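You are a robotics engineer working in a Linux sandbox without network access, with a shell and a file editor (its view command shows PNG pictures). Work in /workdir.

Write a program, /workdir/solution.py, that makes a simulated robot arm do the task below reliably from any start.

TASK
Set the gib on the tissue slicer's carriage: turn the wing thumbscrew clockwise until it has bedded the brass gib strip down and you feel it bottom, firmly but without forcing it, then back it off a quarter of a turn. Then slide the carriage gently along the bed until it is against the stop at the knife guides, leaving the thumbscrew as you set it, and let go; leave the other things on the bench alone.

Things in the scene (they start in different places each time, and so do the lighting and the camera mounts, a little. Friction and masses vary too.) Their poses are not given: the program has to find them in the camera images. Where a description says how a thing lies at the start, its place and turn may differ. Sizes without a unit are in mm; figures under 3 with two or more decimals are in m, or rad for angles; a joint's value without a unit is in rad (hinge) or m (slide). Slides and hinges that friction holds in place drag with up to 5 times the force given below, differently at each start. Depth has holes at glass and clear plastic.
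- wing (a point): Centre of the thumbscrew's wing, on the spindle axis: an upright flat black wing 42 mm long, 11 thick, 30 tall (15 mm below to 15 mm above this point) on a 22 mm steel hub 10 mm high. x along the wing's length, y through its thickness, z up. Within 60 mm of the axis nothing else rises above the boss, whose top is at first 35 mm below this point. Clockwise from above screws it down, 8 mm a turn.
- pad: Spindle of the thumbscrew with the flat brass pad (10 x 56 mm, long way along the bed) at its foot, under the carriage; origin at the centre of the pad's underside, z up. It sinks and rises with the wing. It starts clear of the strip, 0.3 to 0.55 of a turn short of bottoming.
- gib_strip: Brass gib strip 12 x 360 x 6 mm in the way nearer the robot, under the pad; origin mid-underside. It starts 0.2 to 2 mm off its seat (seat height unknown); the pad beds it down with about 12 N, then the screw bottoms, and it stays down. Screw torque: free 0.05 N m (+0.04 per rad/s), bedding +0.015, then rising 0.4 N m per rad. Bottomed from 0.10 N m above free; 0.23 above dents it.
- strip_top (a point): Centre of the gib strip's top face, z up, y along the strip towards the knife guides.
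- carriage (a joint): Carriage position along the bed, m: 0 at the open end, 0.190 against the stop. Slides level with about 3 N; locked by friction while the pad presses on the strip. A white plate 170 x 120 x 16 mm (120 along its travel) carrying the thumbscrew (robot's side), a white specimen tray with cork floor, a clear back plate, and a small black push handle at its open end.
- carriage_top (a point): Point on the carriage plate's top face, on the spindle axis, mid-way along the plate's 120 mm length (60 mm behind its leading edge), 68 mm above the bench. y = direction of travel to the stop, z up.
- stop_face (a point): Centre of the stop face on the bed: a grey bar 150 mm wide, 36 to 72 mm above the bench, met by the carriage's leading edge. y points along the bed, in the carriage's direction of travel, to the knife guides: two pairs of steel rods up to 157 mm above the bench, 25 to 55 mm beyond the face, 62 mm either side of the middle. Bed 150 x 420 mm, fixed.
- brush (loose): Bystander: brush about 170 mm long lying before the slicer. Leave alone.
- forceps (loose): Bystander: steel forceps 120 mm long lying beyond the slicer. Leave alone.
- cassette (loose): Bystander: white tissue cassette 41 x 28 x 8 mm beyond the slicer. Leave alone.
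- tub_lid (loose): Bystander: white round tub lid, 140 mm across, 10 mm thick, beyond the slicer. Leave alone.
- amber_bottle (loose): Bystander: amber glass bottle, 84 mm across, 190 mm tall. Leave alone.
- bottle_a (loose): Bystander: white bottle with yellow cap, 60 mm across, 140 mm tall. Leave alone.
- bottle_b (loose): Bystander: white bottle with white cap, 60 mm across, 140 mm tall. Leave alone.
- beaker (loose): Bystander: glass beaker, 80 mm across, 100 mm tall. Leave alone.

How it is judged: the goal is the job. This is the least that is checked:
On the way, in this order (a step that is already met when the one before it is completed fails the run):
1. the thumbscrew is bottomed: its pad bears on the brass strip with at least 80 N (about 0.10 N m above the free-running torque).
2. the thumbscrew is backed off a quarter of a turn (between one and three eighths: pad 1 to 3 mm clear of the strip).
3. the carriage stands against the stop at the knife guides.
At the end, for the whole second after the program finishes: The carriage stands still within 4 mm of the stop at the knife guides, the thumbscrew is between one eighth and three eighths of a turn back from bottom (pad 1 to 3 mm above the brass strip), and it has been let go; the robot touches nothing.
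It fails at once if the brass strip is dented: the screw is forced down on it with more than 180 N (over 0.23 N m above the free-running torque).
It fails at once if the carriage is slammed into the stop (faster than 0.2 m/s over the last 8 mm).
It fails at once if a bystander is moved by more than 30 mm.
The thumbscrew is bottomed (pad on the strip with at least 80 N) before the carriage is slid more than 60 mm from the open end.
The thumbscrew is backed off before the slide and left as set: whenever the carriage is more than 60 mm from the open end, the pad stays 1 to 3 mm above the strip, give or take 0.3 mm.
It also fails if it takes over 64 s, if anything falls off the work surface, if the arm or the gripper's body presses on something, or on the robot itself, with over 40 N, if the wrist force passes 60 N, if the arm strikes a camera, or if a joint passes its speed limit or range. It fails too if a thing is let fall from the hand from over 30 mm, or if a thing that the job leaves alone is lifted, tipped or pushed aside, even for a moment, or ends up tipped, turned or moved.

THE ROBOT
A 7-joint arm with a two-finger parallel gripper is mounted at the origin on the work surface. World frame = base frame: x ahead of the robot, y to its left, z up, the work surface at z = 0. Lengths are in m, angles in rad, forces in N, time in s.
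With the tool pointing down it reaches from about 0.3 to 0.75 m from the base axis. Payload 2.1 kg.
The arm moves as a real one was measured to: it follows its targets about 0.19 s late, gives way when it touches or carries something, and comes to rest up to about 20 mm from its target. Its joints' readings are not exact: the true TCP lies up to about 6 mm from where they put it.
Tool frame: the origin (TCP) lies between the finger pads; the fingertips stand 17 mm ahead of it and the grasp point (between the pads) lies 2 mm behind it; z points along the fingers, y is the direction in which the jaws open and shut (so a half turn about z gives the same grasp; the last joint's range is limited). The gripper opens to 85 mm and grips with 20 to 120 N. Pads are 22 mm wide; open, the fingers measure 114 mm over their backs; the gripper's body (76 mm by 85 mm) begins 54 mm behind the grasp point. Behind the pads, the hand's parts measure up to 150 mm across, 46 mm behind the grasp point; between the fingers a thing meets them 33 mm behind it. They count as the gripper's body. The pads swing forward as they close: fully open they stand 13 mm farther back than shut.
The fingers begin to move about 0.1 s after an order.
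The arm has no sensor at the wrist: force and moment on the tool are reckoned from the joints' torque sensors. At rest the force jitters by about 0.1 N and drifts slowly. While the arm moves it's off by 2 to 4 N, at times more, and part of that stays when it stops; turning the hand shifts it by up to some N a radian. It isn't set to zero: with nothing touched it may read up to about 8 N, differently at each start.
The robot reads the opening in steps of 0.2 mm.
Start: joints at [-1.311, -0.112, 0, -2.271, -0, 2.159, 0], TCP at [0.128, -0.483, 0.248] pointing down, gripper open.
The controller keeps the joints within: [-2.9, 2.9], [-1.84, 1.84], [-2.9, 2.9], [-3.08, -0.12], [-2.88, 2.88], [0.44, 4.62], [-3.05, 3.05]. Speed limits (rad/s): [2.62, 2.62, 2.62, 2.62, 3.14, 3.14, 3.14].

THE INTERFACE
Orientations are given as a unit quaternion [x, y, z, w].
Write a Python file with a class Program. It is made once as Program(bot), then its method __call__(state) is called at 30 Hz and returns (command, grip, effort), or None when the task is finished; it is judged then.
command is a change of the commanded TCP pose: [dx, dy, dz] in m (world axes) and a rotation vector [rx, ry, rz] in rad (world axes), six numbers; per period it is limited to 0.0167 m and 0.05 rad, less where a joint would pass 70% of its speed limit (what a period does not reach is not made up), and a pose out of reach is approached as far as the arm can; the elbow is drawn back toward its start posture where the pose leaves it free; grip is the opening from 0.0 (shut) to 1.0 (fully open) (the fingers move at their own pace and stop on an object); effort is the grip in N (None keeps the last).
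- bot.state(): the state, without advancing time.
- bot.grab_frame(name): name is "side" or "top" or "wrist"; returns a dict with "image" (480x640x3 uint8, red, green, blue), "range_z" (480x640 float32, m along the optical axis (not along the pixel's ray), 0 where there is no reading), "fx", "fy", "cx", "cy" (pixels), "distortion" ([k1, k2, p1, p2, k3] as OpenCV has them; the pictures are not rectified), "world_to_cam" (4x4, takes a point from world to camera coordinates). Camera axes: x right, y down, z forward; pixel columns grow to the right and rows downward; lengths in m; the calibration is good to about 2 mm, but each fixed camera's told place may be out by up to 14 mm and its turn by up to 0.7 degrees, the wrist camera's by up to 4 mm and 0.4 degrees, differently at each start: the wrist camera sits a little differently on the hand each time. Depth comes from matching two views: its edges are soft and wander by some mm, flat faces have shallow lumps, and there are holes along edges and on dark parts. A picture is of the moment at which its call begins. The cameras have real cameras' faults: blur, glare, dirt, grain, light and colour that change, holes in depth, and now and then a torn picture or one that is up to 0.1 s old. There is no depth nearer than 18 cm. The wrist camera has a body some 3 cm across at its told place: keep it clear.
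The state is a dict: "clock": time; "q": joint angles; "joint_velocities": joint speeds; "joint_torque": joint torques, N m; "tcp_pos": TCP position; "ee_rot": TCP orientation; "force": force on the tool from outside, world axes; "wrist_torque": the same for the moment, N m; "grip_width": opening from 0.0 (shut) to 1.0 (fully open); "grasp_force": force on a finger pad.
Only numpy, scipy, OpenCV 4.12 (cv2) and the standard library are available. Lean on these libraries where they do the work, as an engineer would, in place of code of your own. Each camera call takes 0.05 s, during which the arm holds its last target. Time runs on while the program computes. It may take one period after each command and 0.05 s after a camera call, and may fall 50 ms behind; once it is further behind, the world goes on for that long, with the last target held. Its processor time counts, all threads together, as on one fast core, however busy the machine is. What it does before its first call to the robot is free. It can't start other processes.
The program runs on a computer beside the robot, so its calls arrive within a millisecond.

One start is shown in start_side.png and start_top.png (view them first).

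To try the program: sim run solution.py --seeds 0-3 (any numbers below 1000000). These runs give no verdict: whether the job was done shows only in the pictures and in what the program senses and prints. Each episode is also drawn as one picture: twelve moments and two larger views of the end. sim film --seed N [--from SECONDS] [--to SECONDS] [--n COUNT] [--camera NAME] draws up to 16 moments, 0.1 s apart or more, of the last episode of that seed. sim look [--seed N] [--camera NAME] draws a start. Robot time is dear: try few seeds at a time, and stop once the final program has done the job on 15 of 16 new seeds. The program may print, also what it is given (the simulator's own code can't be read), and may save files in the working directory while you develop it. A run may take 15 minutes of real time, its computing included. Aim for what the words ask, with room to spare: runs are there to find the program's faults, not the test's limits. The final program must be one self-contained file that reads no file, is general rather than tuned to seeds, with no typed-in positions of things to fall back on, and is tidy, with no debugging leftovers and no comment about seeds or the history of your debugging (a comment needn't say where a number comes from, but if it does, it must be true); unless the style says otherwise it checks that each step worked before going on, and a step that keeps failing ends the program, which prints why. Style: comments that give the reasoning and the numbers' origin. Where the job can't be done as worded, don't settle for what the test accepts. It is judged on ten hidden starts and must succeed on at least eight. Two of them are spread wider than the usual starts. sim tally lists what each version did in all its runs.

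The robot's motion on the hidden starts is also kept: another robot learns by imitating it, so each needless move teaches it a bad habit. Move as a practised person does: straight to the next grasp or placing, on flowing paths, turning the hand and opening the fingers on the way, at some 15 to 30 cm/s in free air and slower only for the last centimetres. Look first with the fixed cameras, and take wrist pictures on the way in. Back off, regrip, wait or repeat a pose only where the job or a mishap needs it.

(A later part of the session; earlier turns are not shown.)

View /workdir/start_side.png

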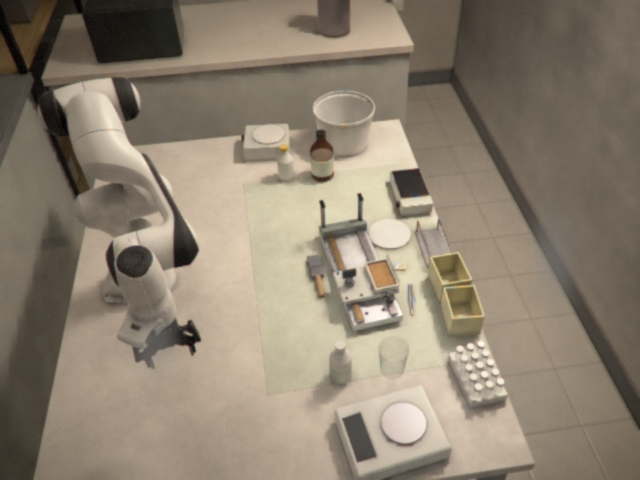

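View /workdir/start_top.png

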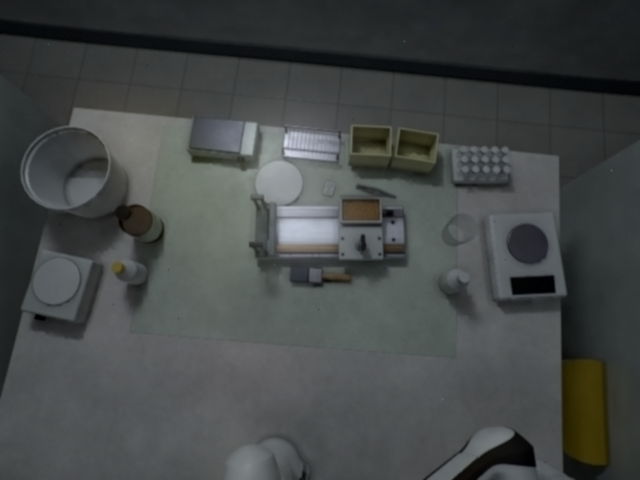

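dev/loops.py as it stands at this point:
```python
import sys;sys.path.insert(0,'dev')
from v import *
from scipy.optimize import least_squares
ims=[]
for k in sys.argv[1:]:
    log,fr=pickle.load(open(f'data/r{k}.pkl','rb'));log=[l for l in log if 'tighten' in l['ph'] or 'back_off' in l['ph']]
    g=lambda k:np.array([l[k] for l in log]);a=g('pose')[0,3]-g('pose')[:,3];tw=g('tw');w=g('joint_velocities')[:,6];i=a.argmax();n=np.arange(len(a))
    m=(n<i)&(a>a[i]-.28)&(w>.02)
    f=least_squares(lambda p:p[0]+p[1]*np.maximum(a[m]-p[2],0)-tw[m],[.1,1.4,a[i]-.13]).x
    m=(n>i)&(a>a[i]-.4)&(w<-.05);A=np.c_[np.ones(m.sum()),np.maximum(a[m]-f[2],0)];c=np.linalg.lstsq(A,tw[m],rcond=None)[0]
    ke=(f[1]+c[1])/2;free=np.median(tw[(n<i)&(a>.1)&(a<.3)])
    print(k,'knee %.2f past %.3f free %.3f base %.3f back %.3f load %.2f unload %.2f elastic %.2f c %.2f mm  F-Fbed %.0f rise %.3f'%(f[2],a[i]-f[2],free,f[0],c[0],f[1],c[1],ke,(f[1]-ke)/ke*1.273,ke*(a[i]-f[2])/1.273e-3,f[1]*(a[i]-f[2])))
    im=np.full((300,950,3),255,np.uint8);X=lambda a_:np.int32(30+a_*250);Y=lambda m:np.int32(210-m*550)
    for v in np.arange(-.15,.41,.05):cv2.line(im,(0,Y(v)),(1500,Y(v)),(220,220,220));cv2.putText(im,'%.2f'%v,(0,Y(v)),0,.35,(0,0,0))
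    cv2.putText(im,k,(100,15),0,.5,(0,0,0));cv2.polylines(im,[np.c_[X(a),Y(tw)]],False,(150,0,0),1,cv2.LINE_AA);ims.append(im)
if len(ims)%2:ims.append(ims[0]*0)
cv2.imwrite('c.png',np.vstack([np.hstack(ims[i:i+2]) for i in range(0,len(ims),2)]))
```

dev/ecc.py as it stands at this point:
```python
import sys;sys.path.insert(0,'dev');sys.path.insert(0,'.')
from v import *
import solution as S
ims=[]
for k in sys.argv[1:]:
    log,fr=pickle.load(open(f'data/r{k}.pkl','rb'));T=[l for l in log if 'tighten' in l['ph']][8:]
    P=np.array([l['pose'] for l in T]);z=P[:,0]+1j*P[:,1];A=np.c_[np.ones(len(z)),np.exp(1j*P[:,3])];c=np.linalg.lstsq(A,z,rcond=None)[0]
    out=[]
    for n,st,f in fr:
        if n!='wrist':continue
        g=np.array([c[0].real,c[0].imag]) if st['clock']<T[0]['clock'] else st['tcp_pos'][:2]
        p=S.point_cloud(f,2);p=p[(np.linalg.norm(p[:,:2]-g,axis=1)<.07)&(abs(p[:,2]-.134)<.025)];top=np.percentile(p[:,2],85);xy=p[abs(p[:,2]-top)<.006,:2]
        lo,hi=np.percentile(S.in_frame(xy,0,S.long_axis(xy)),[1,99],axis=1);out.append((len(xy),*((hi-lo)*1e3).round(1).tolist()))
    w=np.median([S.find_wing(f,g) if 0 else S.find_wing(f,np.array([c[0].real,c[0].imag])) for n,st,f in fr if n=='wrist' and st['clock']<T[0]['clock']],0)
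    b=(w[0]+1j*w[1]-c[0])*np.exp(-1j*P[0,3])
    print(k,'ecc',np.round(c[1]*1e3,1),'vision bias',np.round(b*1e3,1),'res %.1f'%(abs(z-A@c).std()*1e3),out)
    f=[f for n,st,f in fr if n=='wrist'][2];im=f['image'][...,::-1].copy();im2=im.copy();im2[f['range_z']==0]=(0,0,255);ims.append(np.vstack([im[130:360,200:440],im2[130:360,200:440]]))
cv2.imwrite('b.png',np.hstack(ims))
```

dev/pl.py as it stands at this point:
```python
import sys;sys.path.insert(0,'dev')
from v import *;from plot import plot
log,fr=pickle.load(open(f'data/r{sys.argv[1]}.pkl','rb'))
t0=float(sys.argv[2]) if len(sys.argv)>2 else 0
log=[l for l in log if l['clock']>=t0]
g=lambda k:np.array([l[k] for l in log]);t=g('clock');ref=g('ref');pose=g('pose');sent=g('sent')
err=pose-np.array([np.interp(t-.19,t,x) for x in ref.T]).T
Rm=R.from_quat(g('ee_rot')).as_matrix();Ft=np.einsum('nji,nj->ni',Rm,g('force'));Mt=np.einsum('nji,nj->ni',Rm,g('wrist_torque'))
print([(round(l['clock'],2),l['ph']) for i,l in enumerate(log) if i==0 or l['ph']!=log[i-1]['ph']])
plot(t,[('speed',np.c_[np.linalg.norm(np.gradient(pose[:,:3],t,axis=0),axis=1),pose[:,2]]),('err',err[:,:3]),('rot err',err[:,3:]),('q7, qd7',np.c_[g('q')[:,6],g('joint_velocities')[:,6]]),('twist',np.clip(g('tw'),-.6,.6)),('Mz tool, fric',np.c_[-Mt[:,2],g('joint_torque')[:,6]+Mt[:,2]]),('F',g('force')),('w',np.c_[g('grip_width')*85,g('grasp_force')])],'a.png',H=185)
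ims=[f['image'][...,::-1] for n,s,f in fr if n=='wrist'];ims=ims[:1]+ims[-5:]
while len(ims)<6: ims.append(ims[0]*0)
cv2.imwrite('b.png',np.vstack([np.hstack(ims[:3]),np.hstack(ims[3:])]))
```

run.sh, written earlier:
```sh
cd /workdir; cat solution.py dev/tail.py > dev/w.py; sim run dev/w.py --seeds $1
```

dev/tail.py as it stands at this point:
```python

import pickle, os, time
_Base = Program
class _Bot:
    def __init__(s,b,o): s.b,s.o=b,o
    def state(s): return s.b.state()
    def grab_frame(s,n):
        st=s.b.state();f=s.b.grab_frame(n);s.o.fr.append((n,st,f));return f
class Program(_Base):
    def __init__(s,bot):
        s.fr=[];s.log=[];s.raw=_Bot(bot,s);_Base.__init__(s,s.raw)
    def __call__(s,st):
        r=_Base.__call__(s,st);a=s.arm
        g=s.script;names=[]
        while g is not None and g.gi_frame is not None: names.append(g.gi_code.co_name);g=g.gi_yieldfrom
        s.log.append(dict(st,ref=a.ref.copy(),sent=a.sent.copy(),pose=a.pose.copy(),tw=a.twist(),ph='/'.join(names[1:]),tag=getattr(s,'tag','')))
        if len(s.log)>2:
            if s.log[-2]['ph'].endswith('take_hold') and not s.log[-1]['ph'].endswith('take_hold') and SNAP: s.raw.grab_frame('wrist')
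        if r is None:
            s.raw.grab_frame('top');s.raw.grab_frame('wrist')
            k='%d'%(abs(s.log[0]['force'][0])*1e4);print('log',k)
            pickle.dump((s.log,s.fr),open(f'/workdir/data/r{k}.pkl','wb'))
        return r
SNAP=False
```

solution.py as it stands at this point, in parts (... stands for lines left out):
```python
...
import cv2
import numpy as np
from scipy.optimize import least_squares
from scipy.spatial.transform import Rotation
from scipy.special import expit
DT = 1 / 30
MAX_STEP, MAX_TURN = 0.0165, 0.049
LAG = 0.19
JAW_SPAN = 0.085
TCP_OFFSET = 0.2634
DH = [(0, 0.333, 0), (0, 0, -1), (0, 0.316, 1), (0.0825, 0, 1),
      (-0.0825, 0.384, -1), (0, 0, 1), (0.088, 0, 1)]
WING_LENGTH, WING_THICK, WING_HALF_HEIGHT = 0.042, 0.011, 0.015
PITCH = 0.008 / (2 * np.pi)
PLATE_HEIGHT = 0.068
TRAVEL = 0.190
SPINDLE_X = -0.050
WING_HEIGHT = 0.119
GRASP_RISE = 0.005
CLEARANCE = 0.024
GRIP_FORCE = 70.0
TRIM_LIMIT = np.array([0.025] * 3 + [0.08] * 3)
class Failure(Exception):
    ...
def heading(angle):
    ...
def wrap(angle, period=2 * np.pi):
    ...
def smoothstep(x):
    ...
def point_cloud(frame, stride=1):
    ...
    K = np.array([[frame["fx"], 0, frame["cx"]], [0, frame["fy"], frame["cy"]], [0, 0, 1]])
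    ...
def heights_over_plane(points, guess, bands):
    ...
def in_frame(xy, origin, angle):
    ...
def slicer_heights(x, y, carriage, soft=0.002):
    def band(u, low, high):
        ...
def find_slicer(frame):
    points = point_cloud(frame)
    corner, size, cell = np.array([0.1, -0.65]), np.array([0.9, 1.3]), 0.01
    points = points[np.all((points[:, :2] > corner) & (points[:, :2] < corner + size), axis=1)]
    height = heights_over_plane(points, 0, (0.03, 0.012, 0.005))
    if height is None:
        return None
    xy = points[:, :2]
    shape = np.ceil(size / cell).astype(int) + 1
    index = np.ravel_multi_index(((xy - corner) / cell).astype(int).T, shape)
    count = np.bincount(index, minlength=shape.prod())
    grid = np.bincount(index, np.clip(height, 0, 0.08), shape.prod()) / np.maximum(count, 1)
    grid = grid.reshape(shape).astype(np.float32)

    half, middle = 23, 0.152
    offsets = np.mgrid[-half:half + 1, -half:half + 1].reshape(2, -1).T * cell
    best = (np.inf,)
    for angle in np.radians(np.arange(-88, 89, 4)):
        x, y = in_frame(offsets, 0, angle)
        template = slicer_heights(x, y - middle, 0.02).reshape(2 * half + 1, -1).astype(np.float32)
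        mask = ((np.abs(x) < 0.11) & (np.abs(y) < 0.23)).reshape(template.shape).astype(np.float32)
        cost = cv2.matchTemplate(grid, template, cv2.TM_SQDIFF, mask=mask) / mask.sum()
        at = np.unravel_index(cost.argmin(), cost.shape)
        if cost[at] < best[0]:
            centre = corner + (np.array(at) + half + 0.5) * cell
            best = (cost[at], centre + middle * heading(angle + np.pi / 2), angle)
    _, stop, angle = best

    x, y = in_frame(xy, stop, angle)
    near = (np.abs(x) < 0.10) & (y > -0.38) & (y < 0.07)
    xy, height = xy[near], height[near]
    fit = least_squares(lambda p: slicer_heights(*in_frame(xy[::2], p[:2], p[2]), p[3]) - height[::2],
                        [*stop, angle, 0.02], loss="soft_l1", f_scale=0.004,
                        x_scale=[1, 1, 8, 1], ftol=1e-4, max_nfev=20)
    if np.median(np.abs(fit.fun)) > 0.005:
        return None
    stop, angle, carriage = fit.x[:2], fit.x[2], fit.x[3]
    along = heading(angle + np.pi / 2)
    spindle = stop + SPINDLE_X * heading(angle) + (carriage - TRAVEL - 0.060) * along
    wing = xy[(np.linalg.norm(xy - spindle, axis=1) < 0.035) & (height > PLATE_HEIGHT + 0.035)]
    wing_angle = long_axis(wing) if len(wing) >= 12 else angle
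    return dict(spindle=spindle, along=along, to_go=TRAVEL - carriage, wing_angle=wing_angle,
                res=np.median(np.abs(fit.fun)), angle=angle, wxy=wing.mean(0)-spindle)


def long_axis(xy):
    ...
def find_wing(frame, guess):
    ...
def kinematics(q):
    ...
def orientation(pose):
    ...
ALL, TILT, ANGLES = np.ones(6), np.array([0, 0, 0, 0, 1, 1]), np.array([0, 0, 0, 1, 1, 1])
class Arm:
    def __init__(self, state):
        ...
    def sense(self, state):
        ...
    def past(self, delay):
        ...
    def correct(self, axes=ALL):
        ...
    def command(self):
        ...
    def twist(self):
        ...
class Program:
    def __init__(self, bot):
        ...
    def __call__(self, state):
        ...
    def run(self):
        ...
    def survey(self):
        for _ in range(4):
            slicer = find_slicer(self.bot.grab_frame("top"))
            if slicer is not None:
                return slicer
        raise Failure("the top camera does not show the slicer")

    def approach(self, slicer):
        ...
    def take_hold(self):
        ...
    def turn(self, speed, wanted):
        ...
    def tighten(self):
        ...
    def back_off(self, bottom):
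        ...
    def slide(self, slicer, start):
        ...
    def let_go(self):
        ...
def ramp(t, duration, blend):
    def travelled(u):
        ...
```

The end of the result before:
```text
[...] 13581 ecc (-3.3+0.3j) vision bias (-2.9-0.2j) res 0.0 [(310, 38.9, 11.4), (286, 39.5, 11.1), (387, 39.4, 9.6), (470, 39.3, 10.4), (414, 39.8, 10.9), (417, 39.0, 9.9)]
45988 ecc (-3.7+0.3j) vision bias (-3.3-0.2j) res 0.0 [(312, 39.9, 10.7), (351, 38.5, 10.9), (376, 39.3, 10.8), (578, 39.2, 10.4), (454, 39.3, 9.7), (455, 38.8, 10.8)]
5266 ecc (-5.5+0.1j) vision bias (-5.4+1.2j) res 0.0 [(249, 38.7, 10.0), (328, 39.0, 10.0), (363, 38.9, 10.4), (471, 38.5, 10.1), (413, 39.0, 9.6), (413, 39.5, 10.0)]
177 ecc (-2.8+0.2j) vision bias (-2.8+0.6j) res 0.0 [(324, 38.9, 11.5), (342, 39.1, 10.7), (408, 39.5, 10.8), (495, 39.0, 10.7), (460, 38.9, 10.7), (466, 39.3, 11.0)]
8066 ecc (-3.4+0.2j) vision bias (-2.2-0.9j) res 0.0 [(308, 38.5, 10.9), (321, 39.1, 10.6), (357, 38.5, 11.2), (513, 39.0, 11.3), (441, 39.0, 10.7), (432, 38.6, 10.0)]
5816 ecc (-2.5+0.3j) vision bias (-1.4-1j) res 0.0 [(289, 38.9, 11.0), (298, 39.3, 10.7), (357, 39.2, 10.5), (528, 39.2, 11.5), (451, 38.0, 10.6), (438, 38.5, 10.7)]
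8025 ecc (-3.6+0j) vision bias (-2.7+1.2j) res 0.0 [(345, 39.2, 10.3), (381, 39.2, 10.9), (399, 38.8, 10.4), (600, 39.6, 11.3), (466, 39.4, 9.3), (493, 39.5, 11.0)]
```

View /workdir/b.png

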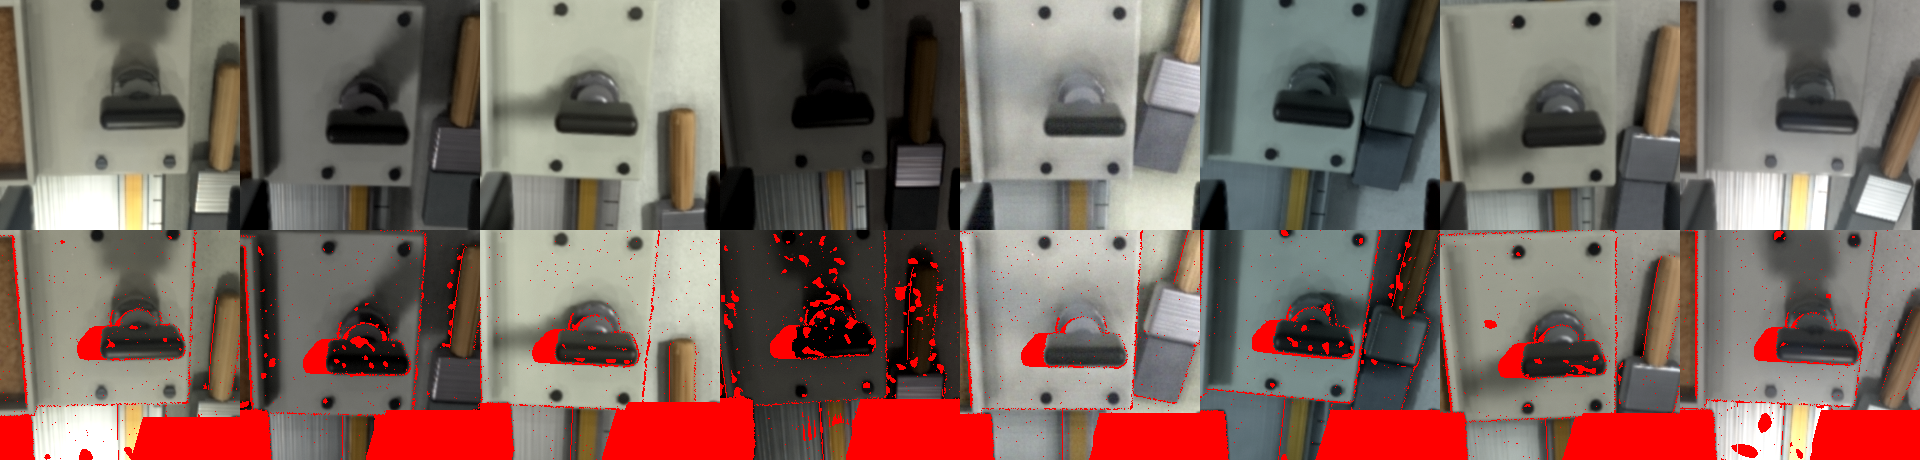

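```bash
cd /workdir; cat > solution.py <<'E'
"""Set the gib on the tissue slicer's carriage and slide the carriage to its stop.

The top camera finds the slicer and the wrist camera finds the wing on the way in. One grasp
then does the whole job: turn down until the screw is felt to bottom, back off a quarter turn,
slide to the stop, let go. Units are m, rad, N and s. "Given" marks a figure from the task's
description, "measured" one taken on this robot and slicer.
"""
import cv2
import numpy as np
from scipy.optimize import least_squares
from scipy.spatial.transform import Rotation
from scipy.special import expit

# The robot.
DT = 1 / 30
MAX_STEP, MAX_TURN = 0.0165, 0.049  # just inside the given limits per period
LAG = 0.19                          # given
TURN_LAG = 0.23                     # measured for turns of the hand about its axis
JAW_SPAN = 0.085                    # given
# Franka's published link table (a, d, twist in quarter turns). With this tool length it
# reproduces the TCP that the robot reports.
LINKS = [(0, 0.333, 0), (0, 0, -1), (0, 0.316, 1), (0.0825, 0, 1),
         (-0.0825, 0.384, -1), (0, 0, 1), (0.088, 0, 1)]
TOOL_LENGTH = 0.2634
# The servo is a spring and damper at each joint plus one at the tool. The delay and the terms
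# that act on joint 7 were fitted to its torque in free turning. Its stiffnesses match the
# default Franka gains of the Polymetis controller, from which joints 1 to 6 are taken.
SERVO_DELAY = 0.095
JOINT_STIFFNESS = np.array([40, 30, 50, 25, 35, 25, 10.0])
JOINT_DAMPING = np.array([4, 6, 5, 5, 3, 2, 1.33])
TOOL_STIFFNESS, TOOL_DAMPING = 15.0, 2.0
# Poses are [x, y, z, yaw, tilt about x, tilt about y]; these masks pick what is corrected.
ALL = np.ones(6)
ALL_BUT_HEIGHT = np.array([1, 1, 0, 1, 1, 1])
TILT = np.array([0, 0, 0, 0, 1, 1])
TRIM_LIMIT = np.array([0.025] * 3 + [0.08] * 3)  # covers the given 20 mm resting error

# The slicer.
WING_LENGTH, WING_THICKNESS, WING_HALF_HEIGHT = 0.042, 0.011, 0.015  # given
PLATE_HEIGHT, PLATE_LENGTH, TRAVEL = 0.068, 0.120, 0.190             # given
LEAD = 0.008 / (2 * np.pi)  # given: 8 mm a turn
SCREW_DAMPING = 0.04        # given
WING_HEIGHT = 0.119         # measured: wing's centre above the bench
SPINDLE_SIDE = -0.050       # measured: spindle from the bed's centre line

# The grasp.
GRIP_FORCE = 70.0   # on 11 mm wide ends this holds 0.77 N m without any friction
CLEARANCE = 0.024   # jaws open this much wider than the wing
GRASP_RISE = 0.008  # TCP above the wing's centre: keeps the fingertips 6 mm above the hub
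# Measured from the circle the TCP traces while turning: the wrist camera puts the wing this
# much too far along the tool's -x on average. Turning off-centre would load the screw sideways.
SIGHT_BIAS = 0.0028

# Bottoming. The pad must bear with 80 to 180 N. The given 0.10 to 0.23 N m above free is what
# the lead alone (1.27 mm per rad) makes of that, but the thread also has friction, measured as
# 0.9 mm times its load, so a newton on the pad takes 2.2e-3 N m. A rise of 0.195 N m over the
# bedding torque gives 89 N on top of the 12 N of bedding, about 100 N in all, and at 0.22 N m
# above free it also keeps to the given torque limit.
BOTTOM_RISE = 0.195
BOTTOM_SLOPE = 1.3  # measured, N m per rad; only used to slow down in time
LONGEST_TURN = 0.55 * 2 * np.pi + 0.4  # given, plus the rise and a margin


class Failure(Exception):
    """A step did not work and trying again will not help."""


def heading(angle):
    return np.array([np.cos(angle), np.sin(angle)])


def wrap(angle, period=2 * np.pi):
    return (angle + period / 2) % period - period / 2


def ramp(t, duration, blend):
    """Share of a move done at time t: steady speed, eased in and out over `blend`."""
    def travelled(u):
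        x = np.clip(u / blend, 0, 1)
        return blend * (x ** 3 - x ** 4 / 2) + max(u - blend, 0)
    t = min(t, duration)
    return (travelled(t) - travelled(t - duration + blend)) / (duration - blend)


def in_frame(xy, origin, angle):
    """The x and y of points in a frame at `origin` that is turned by `angle`."""
    return np.array([heading(angle), heading(angle + np.pi / 2)]) @ (xy - origin).T


def long_axis(xy):
    x, y = np.linalg.eigh(np.cov(xy.T))[1][:, 1]
    return np.arctan2(y, x)


def point_cloud(frame, stride=1):
    v, u = stride * np.array(np.nonzero(frame["range_z"][::stride, ::stride] > 0))
    if len(u) == 0:
        return np.empty((0, 3))
    z = frame["range_z"][v, u][:, None]
    matrix = np.array([[frame["fx"], 0, frame["cx"]], [0, frame["fy"], frame["cy"]], [0, 0, 1]])
    rays = cv2.undistortPoints(np.c_[u, v].astype(np.float32)[:, None], matrix,
                               np.asarray(frame["distortion"], float))[:, 0]
    to_world = np.linalg.inv(frame["world_to_cam"])
    return np.c_[rays * z, z] @ to_world[:3, :3].T + to_world[:3, 3]


def heights_over_bench(points):
    """Heights over a fitted plane, as a fixed camera's told pose is up to 14 mm out."""
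    basis, height = np.c_[points[:, :2], np.ones(len(points))], points[:, 2]
    for band in (0.03, 0.012, 0.005):
        bench = np.abs(height) < band
        if bench.sum() < 1000:
            return None
        plane = np.linalg.lstsq(basis[bench], points[bench, 2], rcond=None)[0]
        height = points[:, 2] - basis @ plane
    return height


def slicer_heights(x, y, carriage):
    """The slicer's height at (x, y) from the stop face, y along the bed.

    Bed and plate are of the given sizes; rails, stop, tray and the bed's ends were measured
    in depth pictures. Edges are soft like the camera's, which also lets a fit follow them.
    """
    def step(u):
        return expit(u / 0.002)

    def band(u, low, high):
        return step(u - low) - step(u - high)

    bed = band(x, -0.075, 0.075) * (0.036 * band(y, -0.362, 0.058) + 0.035 * band(y, 0, 0.020)
                                    + 0.012 * band(y, 0.020, 0.058))
    rails = 0.011 * band(np.abs(x), 0.038, 0.062) * band(y, -0.362, 0)
    front = carriage - TRAVEL
    plate = band(x, -0.085, 0.085) * band(y, front - PLATE_LENGTH, front)
    return (bed + rails) * (1 - plate) + plate * (PLATE_HEIGHT + 0.009 * step(x - 0.008))


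def match_slicer(xy, height, corner, size):
    """Rough stop-face position and turn of the slicer, by matching on a 10 mm height map."""
    cell, half = 0.01, 23  # the template spans the 420 mm bed at any turn
    middle = 0.152         # from the bed's centre to the stop face
    shape = np.ceil(size / cell).astype(int) + 1
    index = np.ravel_multi_index(((xy - corner) / cell).astype(int).T, shape)
    # Heights are capped near the carriage's so that tall bottles don't outweigh the bed.
    total = np.bincount(index, np.clip(height, 0, 0.08), shape.prod())
    count = np.maximum(np.bincount(index, minlength=shape.prod()), 1)
    grid = (total / count).reshape(shape).astype(np.float32)
    offsets = np.mgrid[-half:half + 1, -half:half + 1].reshape(2, -1).T * cell
    matches = []
    for angle in np.radians(np.arange(-88, 89, 4)):  # all turns with the screw on the robot's side
        x, y = in_frame(offsets, 0, angle).reshape(2, 2 * half + 1, -1)
        template = slicer_heights(x, y - middle, 0.02).astype(np.float32)
        mask = ((np.abs(x) < 0.11) & (np.abs(y) < 0.23)).astype(np.float32)
        cost = cv2.matchTemplate(grid, template, cv2.TM_SQDIFF, mask=mask) / mask.sum()
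        at = np.unravel_index(cost.argmin(), cost.shape)
        centre = corner + (np.array(at) + half + 0.5) * cell
        matches.append((cost[at], angle, centre + middle * heading(angle + np.pi / 2)))
    _, angle, stop = min(matches, key=lambda match: match[0])
    return stop, angle


def find_slicer(frame):
    """Spindle, wing angle, direction of travel and distance to the stop; None if not seen."""
    corner, size = np.array([0.1, -0.65]), np.array([0.9, 1.3])  # the bench in front of the arm
    points = point_cloud(frame)
    points = points[np.all((points[:, :2] > corner) & (points[:, :2] < corner + size), axis=1)]
    xy, height = points[:, :2], heights_over_bench(points)
    if height is None:
        return None
    stop, angle = match_slicer(xy, height, corner, size)
    x, y = in_frame(xy, stop, angle)
    near = (np.abs(x) < 0.10) & (y > -0.38) & (y < 0.07)
    xy, height = xy[near], height[near]
    if len(xy) < 1000:
        return None
    fit = least_squares(
        lambda p: slicer_heights(*in_frame(xy[::2], p[:2], p[2]), p[3]) - height[::2],
        [*stop, angle, 0.02], loss="soft_l1", f_scale=0.004, x_scale=[1, 1, 8, 1],
        ftol=1e-4, max_nfev=20)
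    if np.median(np.abs(fit.fun)) > 0.005:  # a good fit leaves 2.5 mm
        return None
    stop, angle, to_go = fit.x[:2], fit.x[2], TRAVEL - fit.x[3]
    along = heading(angle + np.pi / 2)
    spindle = stop + SPINDLE_SIDE * heading(angle) - (to_go + PLATE_LENGTH / 2) * along
    wing = xy[(np.linalg.norm(xy - spindle, axis=1) < 0.035)
              & (height > WING_HEIGHT - WING_HALF_HEIGHT)]
    # If holes hide the dark wing, set out square to the bed and let the wrist camera correct it.
    wing_angle = long_axis(wing) if len(wing) >= 12 else angle
    return dict(spindle=spindle, wing_angle=wing_angle, along=np.r_[along, 0], to_go=to_go)


def find_wing(frame, guess):
    """The wing's [x, y, z, angle] from the outline of its top face; None if not seen whole."""
    points = point_cloud(frame, stride=2)
    points = points[(np.linalg.norm(points[:, :2] - guess, axis=1) < 0.07)
                    & (np.abs(points[:, 2] - WING_HEIGHT - WING_HALF_HEIGHT) < 0.025)]
    if len(points) < 60:
        return None
    top = np.percentile(points[:, 2], 85, method="nearest")
    xy = points[np.abs(points[:, 2] - top) < 0.006, :2]
    xy = xy[np.linalg.norm(xy - np.median(xy, axis=0), axis=1) < 0.035]
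    if len(xy) < 40:
        return None
    # The middle of the extents, unlike the mean, is not pulled aside by holes.
    angle = long_axis(xy)
    low, high = np.percentile(in_frame(xy, 0, angle), [1, 99], axis=1)
    length, thickness = high - low
    if abs(length - WING_LENGTH) > 0.008 or abs(thickness - WING_THICKNESS) > 0.005:
        return None
    return np.r_[in_frame((low + high) / 2, 0, -angle), top - WING_HALF_HEIGHT, angle]


def choose_grasp(spindle, wing_angle):
    """Hand yaw, its angle to the wing and the width held, so that no regrip is needed.

    Tightening adds up to 3.7 rad to joint 7, which ends at 3.05, so the joint has to start
    within about 1 rad of -1.85. With the tool down it stands at bearing - yaw. A wing lying
    across the bed fits this when pinched by its ends; if that doesn't fit, its faces do.
    """
    bearing = np.arctan2(spindle[1], spindle[0])
    middle = bearing + 1.85
    ends = wrap(wing_angle + np.pi / 2 - middle, np.pi)
    if abs(ends) < 1.0:
        return middle + ends, np.pi / 2, WING_LENGTH
    return middle + wrap(wing_angle - middle, np.pi), 0.0, WING_THICKNESS


def find_rise(angles, torques):
    """Where the latest rise in torque began, and how far the torque has risen since.

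    Side loads make the level drift by up to 0.1 N m over the turn, so it is taken just before
    the knee: over 0.13 rad, as bedding starts at least 0.2 mm (0.16 rad) before the bottom.
    """
    recent = angles > angles[-1] - 0.5
    angles, torques = angles[recent], torques[recent]
    knees = angles[(angles > angles[0] + 0.13) & (angles < angles[-1] - 0.01)]
    hinges = np.maximum(angles - knees[:, None], 0)
    hinges -= hinges.mean(axis=1, keepdims=True)
    knee = knees[np.argmax(hinges @ torques / np.linalg.norm(hinges, axis=1))]
    level = torques[(angles > knee - 0.13) & (angles <= knee)].mean()
    return knee, torques[-3:].mean() - level


def kinematics(q):
    """TCP position, orientation and Jacobian at the joint angles q."""
    link, axes, origins = np.eye(4), [], []
    for (a, d, twist), angle in zip(LINKS, q):
        ca, sa = heading(twist * np.pi / 2)
        c, s = heading(angle)
        link = link @ np.array([[c, -s, 0, a], [s * ca, c * ca, -sa, -sa * d],
                                [s * sa, c * sa, ca, ca * d], [0, 0, 0, 1]])
        axes.append(link[:3, 2])
        origins.append(link[:3, 3])
    tcp = origins[-1] + TOOL_LENGTH * axes[-1]
    jacobian = np.vstack([np.cross(axes, tcp - np.array(origins)).T, np.transpose(axes)])
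    return tcp, Rotation.from_matrix(link[:3, :3]), jacobian


def orientation(pose):
    """Tilt comes after yaw, so that a change of yaw turns the hand about its own axis."""
    return Rotation.from_rotvec([*pose[4:], 0]) * Rotation.from_euler("xz", [np.pi, pose[3]])


class Arm:
    """Follows the pose `ref`, adding a `trim` that takes up the arm's friction and sag."""

    def __init__(self, state):
        self.yaw = 0.0
        self.sense(state)
        self.grip = 1.0
        self.ref = np.r_[self.pos, self.yaw, 0, 0]
        self.trim, self.error = np.zeros(6), np.zeros(6)
        self.sent = self.ref.copy()
        self.history = [(self.now - DT, self.ref.copy(), self.sent)]

    def sense(self, state):
        self.state, self.now, self.pos = state, state["clock"], np.array(state["tcp_pos"])
        self.rot = Rotation.from_quat(state["ee_rot"])
        x, _, self.axis = self.rot.as_matrix().T
        self.yaw += wrap(np.arctan2(x[1], x[0]) - self.yaw)  # unwrapped, to count the turn
        self.pose = np.r_[self.pos, self.yaw, self.axis[1], -self.axis[0]]
        self.width = state["grip_width"] * JAW_SPAN

    def past(self, delay):
        """The wanted and the commanded pose `delay` ago."""
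        times, refs, sent = zip(*self.history[-15:])
        return np.array([np.interp(self.now - delay, times, column)
                         for column in np.c_[refs, sent].T]).reshape(2, 6)

    def correct(self, axes):
        """PI control against where the lagging arm should be by now; more gain makes it ring."""
        error = (self.past(LAG - 0.07)[0] + self.past(LAG + 0.07)[0]) / 2 - self.pose
        self.trim += axes * (3.5 * DT * error + 0.35 * (error - self.error))
        self.trim = np.clip(self.trim, -TRIM_LIMIT, TRIM_LIMIT)
        self.error = error

    def command(self):
        step = self.ref + self.trim - self.sent
        step[:3] *= min(1, MAX_STEP / max(np.linalg.norm(step[:3]), 1e-9))
        step[3:] *= min(1, MAX_TURN / max(np.linalg.norm(step[3:]), 1e-9))
        turn = (orientation(self.sent + step) * orientation(self.sent).inv()).as_rotvec()
        self.sent = self.sent + step
        self.history.append((self.now, self.ref.copy(), self.sent))
        return np.r_[step[:3], turn], self.grip, GRIP_FORCE

    def screw_torque(self):
        """Clockwise torque on the screw less its viscous part, with about 0.012 N m of noise.

        The reported moment wanders by up to 0.8 N m as the hand turns, several times the whole
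        bottoming range. Joint 7's torque reading has the same error, so the difference of the
        two is free of it: it is what the joint spends on its own friction and inertia. Taking
        that from the servo's torque, known from how far the joint lags, leaves the load.
        """
        q, speeds, torques = (np.array(self.state[key], float)
                              for key in ("q", "joint_velocities", "joint_torque"))
        target = self.past(SERVO_DELAY)[1]
        wanted, lag = orientation(target), np.zeros(7)
        for _ in range(3):  # Newton's method for the commanded joint angles
            tcp, rot, jacobian = kinematics(q + lag)
            miss = np.r_[target[:3] - tcp, (wanted * rot.inv()).as_rotvec()]
            lag += np.linalg.pinv(jacobian) @ miss
        # The pose doesn't show the elbow's lag, which at long reach is partly joint 7's. The
        # joint torques do: nothing that acts at the tool loads that motion, nor does its error.
        jacobian = kinematics(q)[2]
        swivel = np.linalg.svd(jacobian)[2][-1]
        unexplained = torques - JOINT_STIFFNESS * lag + JOINT_DAMPING * speeds
        lag += swivel * (swivel @ unexplained) / (swivel @ (JOINT_STIFFNESS * swivel))

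        spin = self.axis @ jacobian[3:] @ speeds
        servo = (JOINT_STIFFNESS[6] * lag[6] - JOINT_DAMPING[6] * speeds[6] - TOOL_DAMPING * spin
                 + TOOL_STIFFNESS * (wanted * self.rot.inv()).as_rotvec() @ self.axis)
        spent = torques[6] + np.dot(self.state["wrist_torque"], self.axis)
        return servo - spent - SCREW_DAMPING * spin


class Program:
    """The steps are generators that yield once per control period."""

    def __init__(self, bot):
        self.bot, self.arm = bot, None
        self.grasp_angle = self.span = None
        self.script = self.run()

    def __call__(self, state):
        if self.arm is None:
            self.arm = Arm(state)
        self.arm.sense(state)
        try:
            next(self.script)
        except StopIteration:
            return None
        except Failure as failure:
            print(f"Stopped: {failure}.")
            return None
        return self.arm.command()

    def run(self):
        slicer = self.survey()
        yield  # for a fresh clock after the computing
        yield from self.grasp(slicer["spindle"], slicer["wing_angle"])
        stop = self.arm.pos + slicer["to_go"] * slicer["along"]
        bottom = yield from self.tighten()
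        yield from self.back_off(bottom)
        yield from self.slide(stop, slicer["along"])
        yield from self.let_go(bottom)

    def survey(self):
        for _ in range(4):
            slicer = find_slicer(self.bot.grab_frame("top"))
            if slicer is not None:
                return slicer
        raise Failure("the top camera does not show the slicer")

    def sight(self, guess, yaw):
        """The grasp [x, y, z, yaw] nearest to `yaw` from a wrist picture, or None."""
        wing = find_wing(self.bot.grab_frame("wrist"), guess)
        if wing is None:
            return None
        return np.r_[wing[:2] + SIGHT_BIAS * heading(self.arm.yaw), wing[2] + GRASP_RISE,
                     yaw + wrap(wing[3] + self.grasp_angle - yaw, np.pi)]

    def holding(self):
        return (abs(self.arm.width - self.span) < 0.003
                and self.arm.state["grasp_force"] > 0.6 * GRIP_FORCE)

    def grasp(self, spindle, wing_angle):
        for _ in range(3):
            yaw, self.grasp_angle, self.span = choose_grasp(spindle, wing_angle)
            goal = yield from self.approach(np.r_[spindle, WING_HEIGHT + GRASP_RISE, yaw])
            if (yield from self.close()):
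                return
            spindle, wing_angle = goal[:2], goal[3] - self.grasp_angle
            yield from self.withdraw()
        raise Failure("three tries did not get the wing squarely between the fingers")

    def approach(self, rough):
        """One sweep across and down to the wing, steered by wrist pictures on the way in.

        The crossing is at the start height, where the fingertips clear the tallest bottle.
        """
        arm = self.arm
        start, grip, began = arm.ref[:4].copy(), arm.grip, arm.now
        cross = 0.6 + max(np.linalg.norm(rough[:2] - start[:2]) / 0.28,
                          abs(rough[3] - start[3]) / 1.3 + 0.2)
        sink, sunk = 1.7, 0.8 - cross  # the descent's clock: it starts 0.8 s before arrival
        goal, shift, sights, t, looked = rough, np.zeros(4), [], 0.0, -np.inf
        while sunk < sink:
            elapsed = arm.now - began + DT - t
            t += elapsed
            if t > cross + sink + 3:
                raise Failure("the hand could not be lined up over the wing" if sights
                              else "the wrist camera does not show the wing")
            # Stay within the depth range until the wing is seen, and above it until lined up.
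            miss = goal - arm.pose[:4]
            lined_up = np.linalg.norm(miss[:2]) < 0.009 and abs(miss[3]) < 0.15
            floor = 0.20 if not sights else 0.0 if lined_up else goal[2] + 0.035
            if arm.ref[2] > floor:
                sunk += elapsed
            across = ramp(t, cross, 0.6)
            done = np.array([across, across, ramp(sunk, sink, 0.7), ramp(t, cross - 0.2, 0.6)])
            shift += 0.25 * (goal - rough - shift)
            arm.ref[:4] = start + done * (rough - start) + shift
            arm.grip = grip + across * ((self.span + CLEARANCE) / JAW_SPAN - grip)
            arm.correct(ALL * across)
            # Below a TCP height of 0.175 the wing's top nears the camera's 18 cm limit.
            if t > max(cross - 0.25, looked + 0.18) and arm.pos[2] > 0.175:
                looked, seen = t, self.sight(rough[:2], rough[3])
                if seen is not None:
                    sights.append(seen)
                    goal = np.median(sights, axis=0)  # outvotes a torn or stale picture
            yield
        return goal

    def close(self):
        """Shut the fingers slowly enough for the arm to give way; True if they hold the wing."""
        arm = self.arm
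        for _ in range(40):
            arm.grip = max(arm.grip - 0.06 * DT / JAW_SPAN, 0)
            if arm.width > self.span + 0.008:  # not touching yet
                arm.correct(ALL_BUT_HEIGHT)
            yield
            if self.holding() and abs(arm.pos[2] - arm.ref[2]) < 0.008:
                arm.grip = 0.0
                arm.ref[:3] = arm.pos  # the jaws have centred the hand; don't pull against that
                return True
        return False

    def screw_by(self, angle):
        """Turn clockwise, following the wing down its thread."""
        self.arm.ref[2:4] -= angle * np.array([LEAD, 1])

    def tighten(self):
        """Turn until the screw is firm; returns the yaw at which it began to bottom."""
        arm = self.arm
        origin, speed, samples = arm.yaw, 0.0, []
        while True:
            turned = origin - arm.yaw
            samples.append((turned, arm.screw_torque()))
            if not self.holding():
                raise Failure("the wing slipped in the fingers while tightening")
            if turned > LONGEST_TURN or arm.state["q"][6] > 3.0:
                raise Failure("the screw was not felt to bottom within the turn available")
            if arm.ref[3] < arm.yaw - 0.4:
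                raise Failure("the screw is jammed")
            # The bottom is at least 0.3 turn (1.88 rad) away, so the first part can be brisk.
            # At 0.35 rad/s the turn that the lag leaves under way is half the rise at most.
            wanted = 1.1 if turned < 1.1 else 0.35
            if turned > 1.5:
                knee, rise = find_rise(*np.transpose(samples))
                if rise > BOTTOM_RISE - 0.01 and speed < 0.1:
                    print(f"Bottomed after {knee / (2 * np.pi):.2f} turn: the torque rose by "
                          f"{rise:.3f} N m over {turned - knee:.3f} rad.")
                    return origin - knee
                if rise > 0.045:  # clear of the noise and of the bedding step
                    under_way = arm.past(TURN_LAG)[0, 3] - arm.ref[3]
                    left = (BOTTOM_RISE - rise) / BOTTOM_SLOPE - under_way
                    wanted = np.clip(left / 0.12, 0, wanted)
            speed += np.clip(wanted - speed, -3 * DT, 3 * DT)
            self.screw_by(speed * DT)
            yield

    def back_off(self, bottom):
        """A quarter turn back from where the screw began to bottom lifts the pad by 2 mm."""
        arm = self.arm
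        target = bottom + np.pi / 2
        # Reversing takes up 0.045 rad of the command (measured) before the hand follows.
        total, periods = target - arm.yaw + 0.045, 52
        for i in range(periods):
            self.screw_by(-total * (ramp(i + 1, periods, 10) - ramp(i, periods, 10)))
            yield
        for _ in range(30):
            if self.holding() and abs(arm.yaw - target) < 0.15:  # 0.2 mm at the pad
                return
            yield
        raise Failure("the screw did not come back a quarter turn")

    def slide(self, stop, along):
        """Draw the carriage along by the wing, holding its angle, until it is felt to stall."""
        arm = self.arm
        speed, track = 0.0, []

        def lead():
            return (arm.ref[:3] - arm.pos) @ along

        def stalled(periods):
            return len(track) > periods and track[-periods] - track[-1] < 0.001

        while True:
            left = (stop - arm.pos) @ along
            track.append(left)
            # The camera's distance is good to about 8 mm. A stall short of it might be
            # stiction, so there it has to last while the push grows by 10 N rather than 4.
            if (left < 0.003 and stalled(10)) or (left < 0.012 and stalled(24)):
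                break
            if lead() > 0.085:  # about 40 N: the arm gives some 2 mm per newton (measured)
                raise Failure(f"the carriage jammed {left * 1000:.0f} mm before the stop")
            if left < -0.025 or not self.holding():
                raise Failure("the hand did not feel the carriage meet the stop")
            wanted = np.clip(2.0 * (left - 0.010), 0.03, 0.12)
            speed += np.clip(wanted - speed, -0.4 * DT, 0.4 * DT)
            arm.ref[:3] += speed * DT * along
            arm.correct(TILT)
            yield
        print(f"The carriage met the stop {-left * 1000:+.0f} mm from where it was seen.")
        # Ease the push to about 2 N, or the hand would spring forward as the fingers open.
        pushing, excess = arm.ref[:3].copy(), lead() - 0.004
        for i in range(10):
            arm.ref[:3] = pushing - ramp(i + 1, 10, 4) * excess * along
            arm.correct(TILT)
            yield

    def withdraw(self):
        """Open the fingers and lift straight off, to where the wrist camera has depth again."""
        arm = self.arm
        arm.grip = (self.span + CLEARANCE) / JAW_SPAN
        opening = arm.now
        while arm.width < self.span + CLEARANCE / 2:
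            if arm.now > opening + 1.5:
                raise Failure("the fingers do not open")
            yield
        height = arm.ref[2]
        for i in range(28):
            arm.ref[2] = height + 0.075 * ramp(i + 1, 22, 10)
            arm.correct(TILT)
            yield

    def let_go(self, bottom):
        """Release, and see that the carriage and the wing have stayed as they were left."""
        held = self.arm.pose[:4].copy()
        yield from self.withdraw()
        for _ in range(4):
            seen = self.sight(held[:2], held[3])
            if seen is not None:
                moved = np.linalg.norm(seen[:2] - held[:2])
                back = (seen[3] - bottom) / (2 * np.pi)
                if moved < 0.007 and abs(back - 0.25) < 0.08:
                    print(f"Done: the wing is seen {back:.3f} turn back from bottom, "
                          f"{moved * 1000:.1f} mm from where it was let go.")
                    return
            yield
        raise Failure("after letting go, the wing is not seen as it was left")
E
sed -i 's/a.twist()/a.screw_torque()/; /take_hold/d' dev/tail.py; python3 - <<'E'
s=open('/workdir/dev/tail.py').read().replace("        if len(s.log)>2:\n","")
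open('/workdir/dev/tail.py','w').write(s)
E
awk 'length>100' solution.py; mv data/r*.pkl data/old; bash dev/run.sh 9-11 | tee out.txt; L=$(grep ' log ' out.txt | awk '{print $2}'); python3 dev/loops.py $L; python3 dev/ecc.py $L | cut -c1-70; python3 dev/pl.py $(echo $L | cut -d' ' -f1)
```

View /workdir/a.png

```text
seed 9: ran (16.61 s, 0.14 s of it while the program computed)
  peaks (forces smoothed over 0.04 s; joint_speed as a share of its limit): {'wrist_N': 13.39, 'joint_speed': 0.38}
  printed:
    Bottomed after 0.33 turn: the torque rose by 0.191 N m over 0.146 rad.
    The carriage met the stop +2 mm from where it was seen.
    Done: the wing is seen 0.247 turn back from bottom, 2.0 mm from where it was let go.
    log 8025
seed 10: ran (17.23 s, 0.15 s of it while the program computed)
  peaks (forces smoothed over 0.04 s; joint_speed as a share of its limit): {'wrist_N': 19.87, 'joint_speed': 0.4}
  printed:
    Bottomed after 0.39 turn: the torque rose by 0.189 N m over 0.144 rad.
    The carriage met the stop -0 mm from where it was seen.
    Done: the wing is seen 0.253 turn back from bottom, 3.9 mm from where it was let go.
    log 17242
seed 11: ran (19.56 s, 0.12 s of it while the program computed)
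  peaks (forces smoothed over 0.04 s; joint_speed as a share of its limit): {'wrist_N': 20.94, 'joint_speed': 0.4}
  printed:
    Bottomed after 0.53 turn: the torque rose by 0.193 N m over 0.138 rad.
    The carriage met the stop -4 mm from where it was seen.
    Done: the wing is seen 0.251 turn back from bottom, 1.6 mm from where it was let go.
    log 19308
seed 9 drawn, picture: /workdir/pics/film_26_9.png
seed 10 drawn, picture: /workdir/pics/film_26_10.png
seed 11 drawn, picture: /workdir/pics/film_26_11.png
3 run
8025 knee 2.09 past 0.156 free 0.057 base 0.060 back -0.049 load 1.31 unload -0.15 elastic 0.58 c 1.61 mm  F-Fbed 70 rise 0.203
17242 knee 2.46 past 0.151 free 0.059 base 0.070 back -0.052 load 1.38 unload -0.20 elastic 0.59 c 1.71 mm  F-Fbed 70 rise 0.208
19308 knee 3.34 past 0.149 free 0.082 base 0.100 back -0.028 load 1.36 unload -0.17 elastic 0.60 c 1.63 mm  F-Fbed 70 rise 0.203
8025 ecc (-0.9-0j) vision bias (-2.8+1j) res 0.0 [(358, 39.3, 11.3), (
17242 ecc (2.2+0.2j) vision bias (-0.2-2.2j) res 0.0 [(305, 39.3, 11.3
19308 ecc (4.4+0.3j) vision bias (0.7+0.8j) res 0.0 [(311, 39.3, 9.9),
[(0.0, ''), (0.23, 'grasp/approach'), (4.42, 'grasp/close'), (4.96, 'tighten'), (8.99, 'back_off'), (10.72, 'slide'), (13.99, 'let_go/withdraw'), (15.16, '')]
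```

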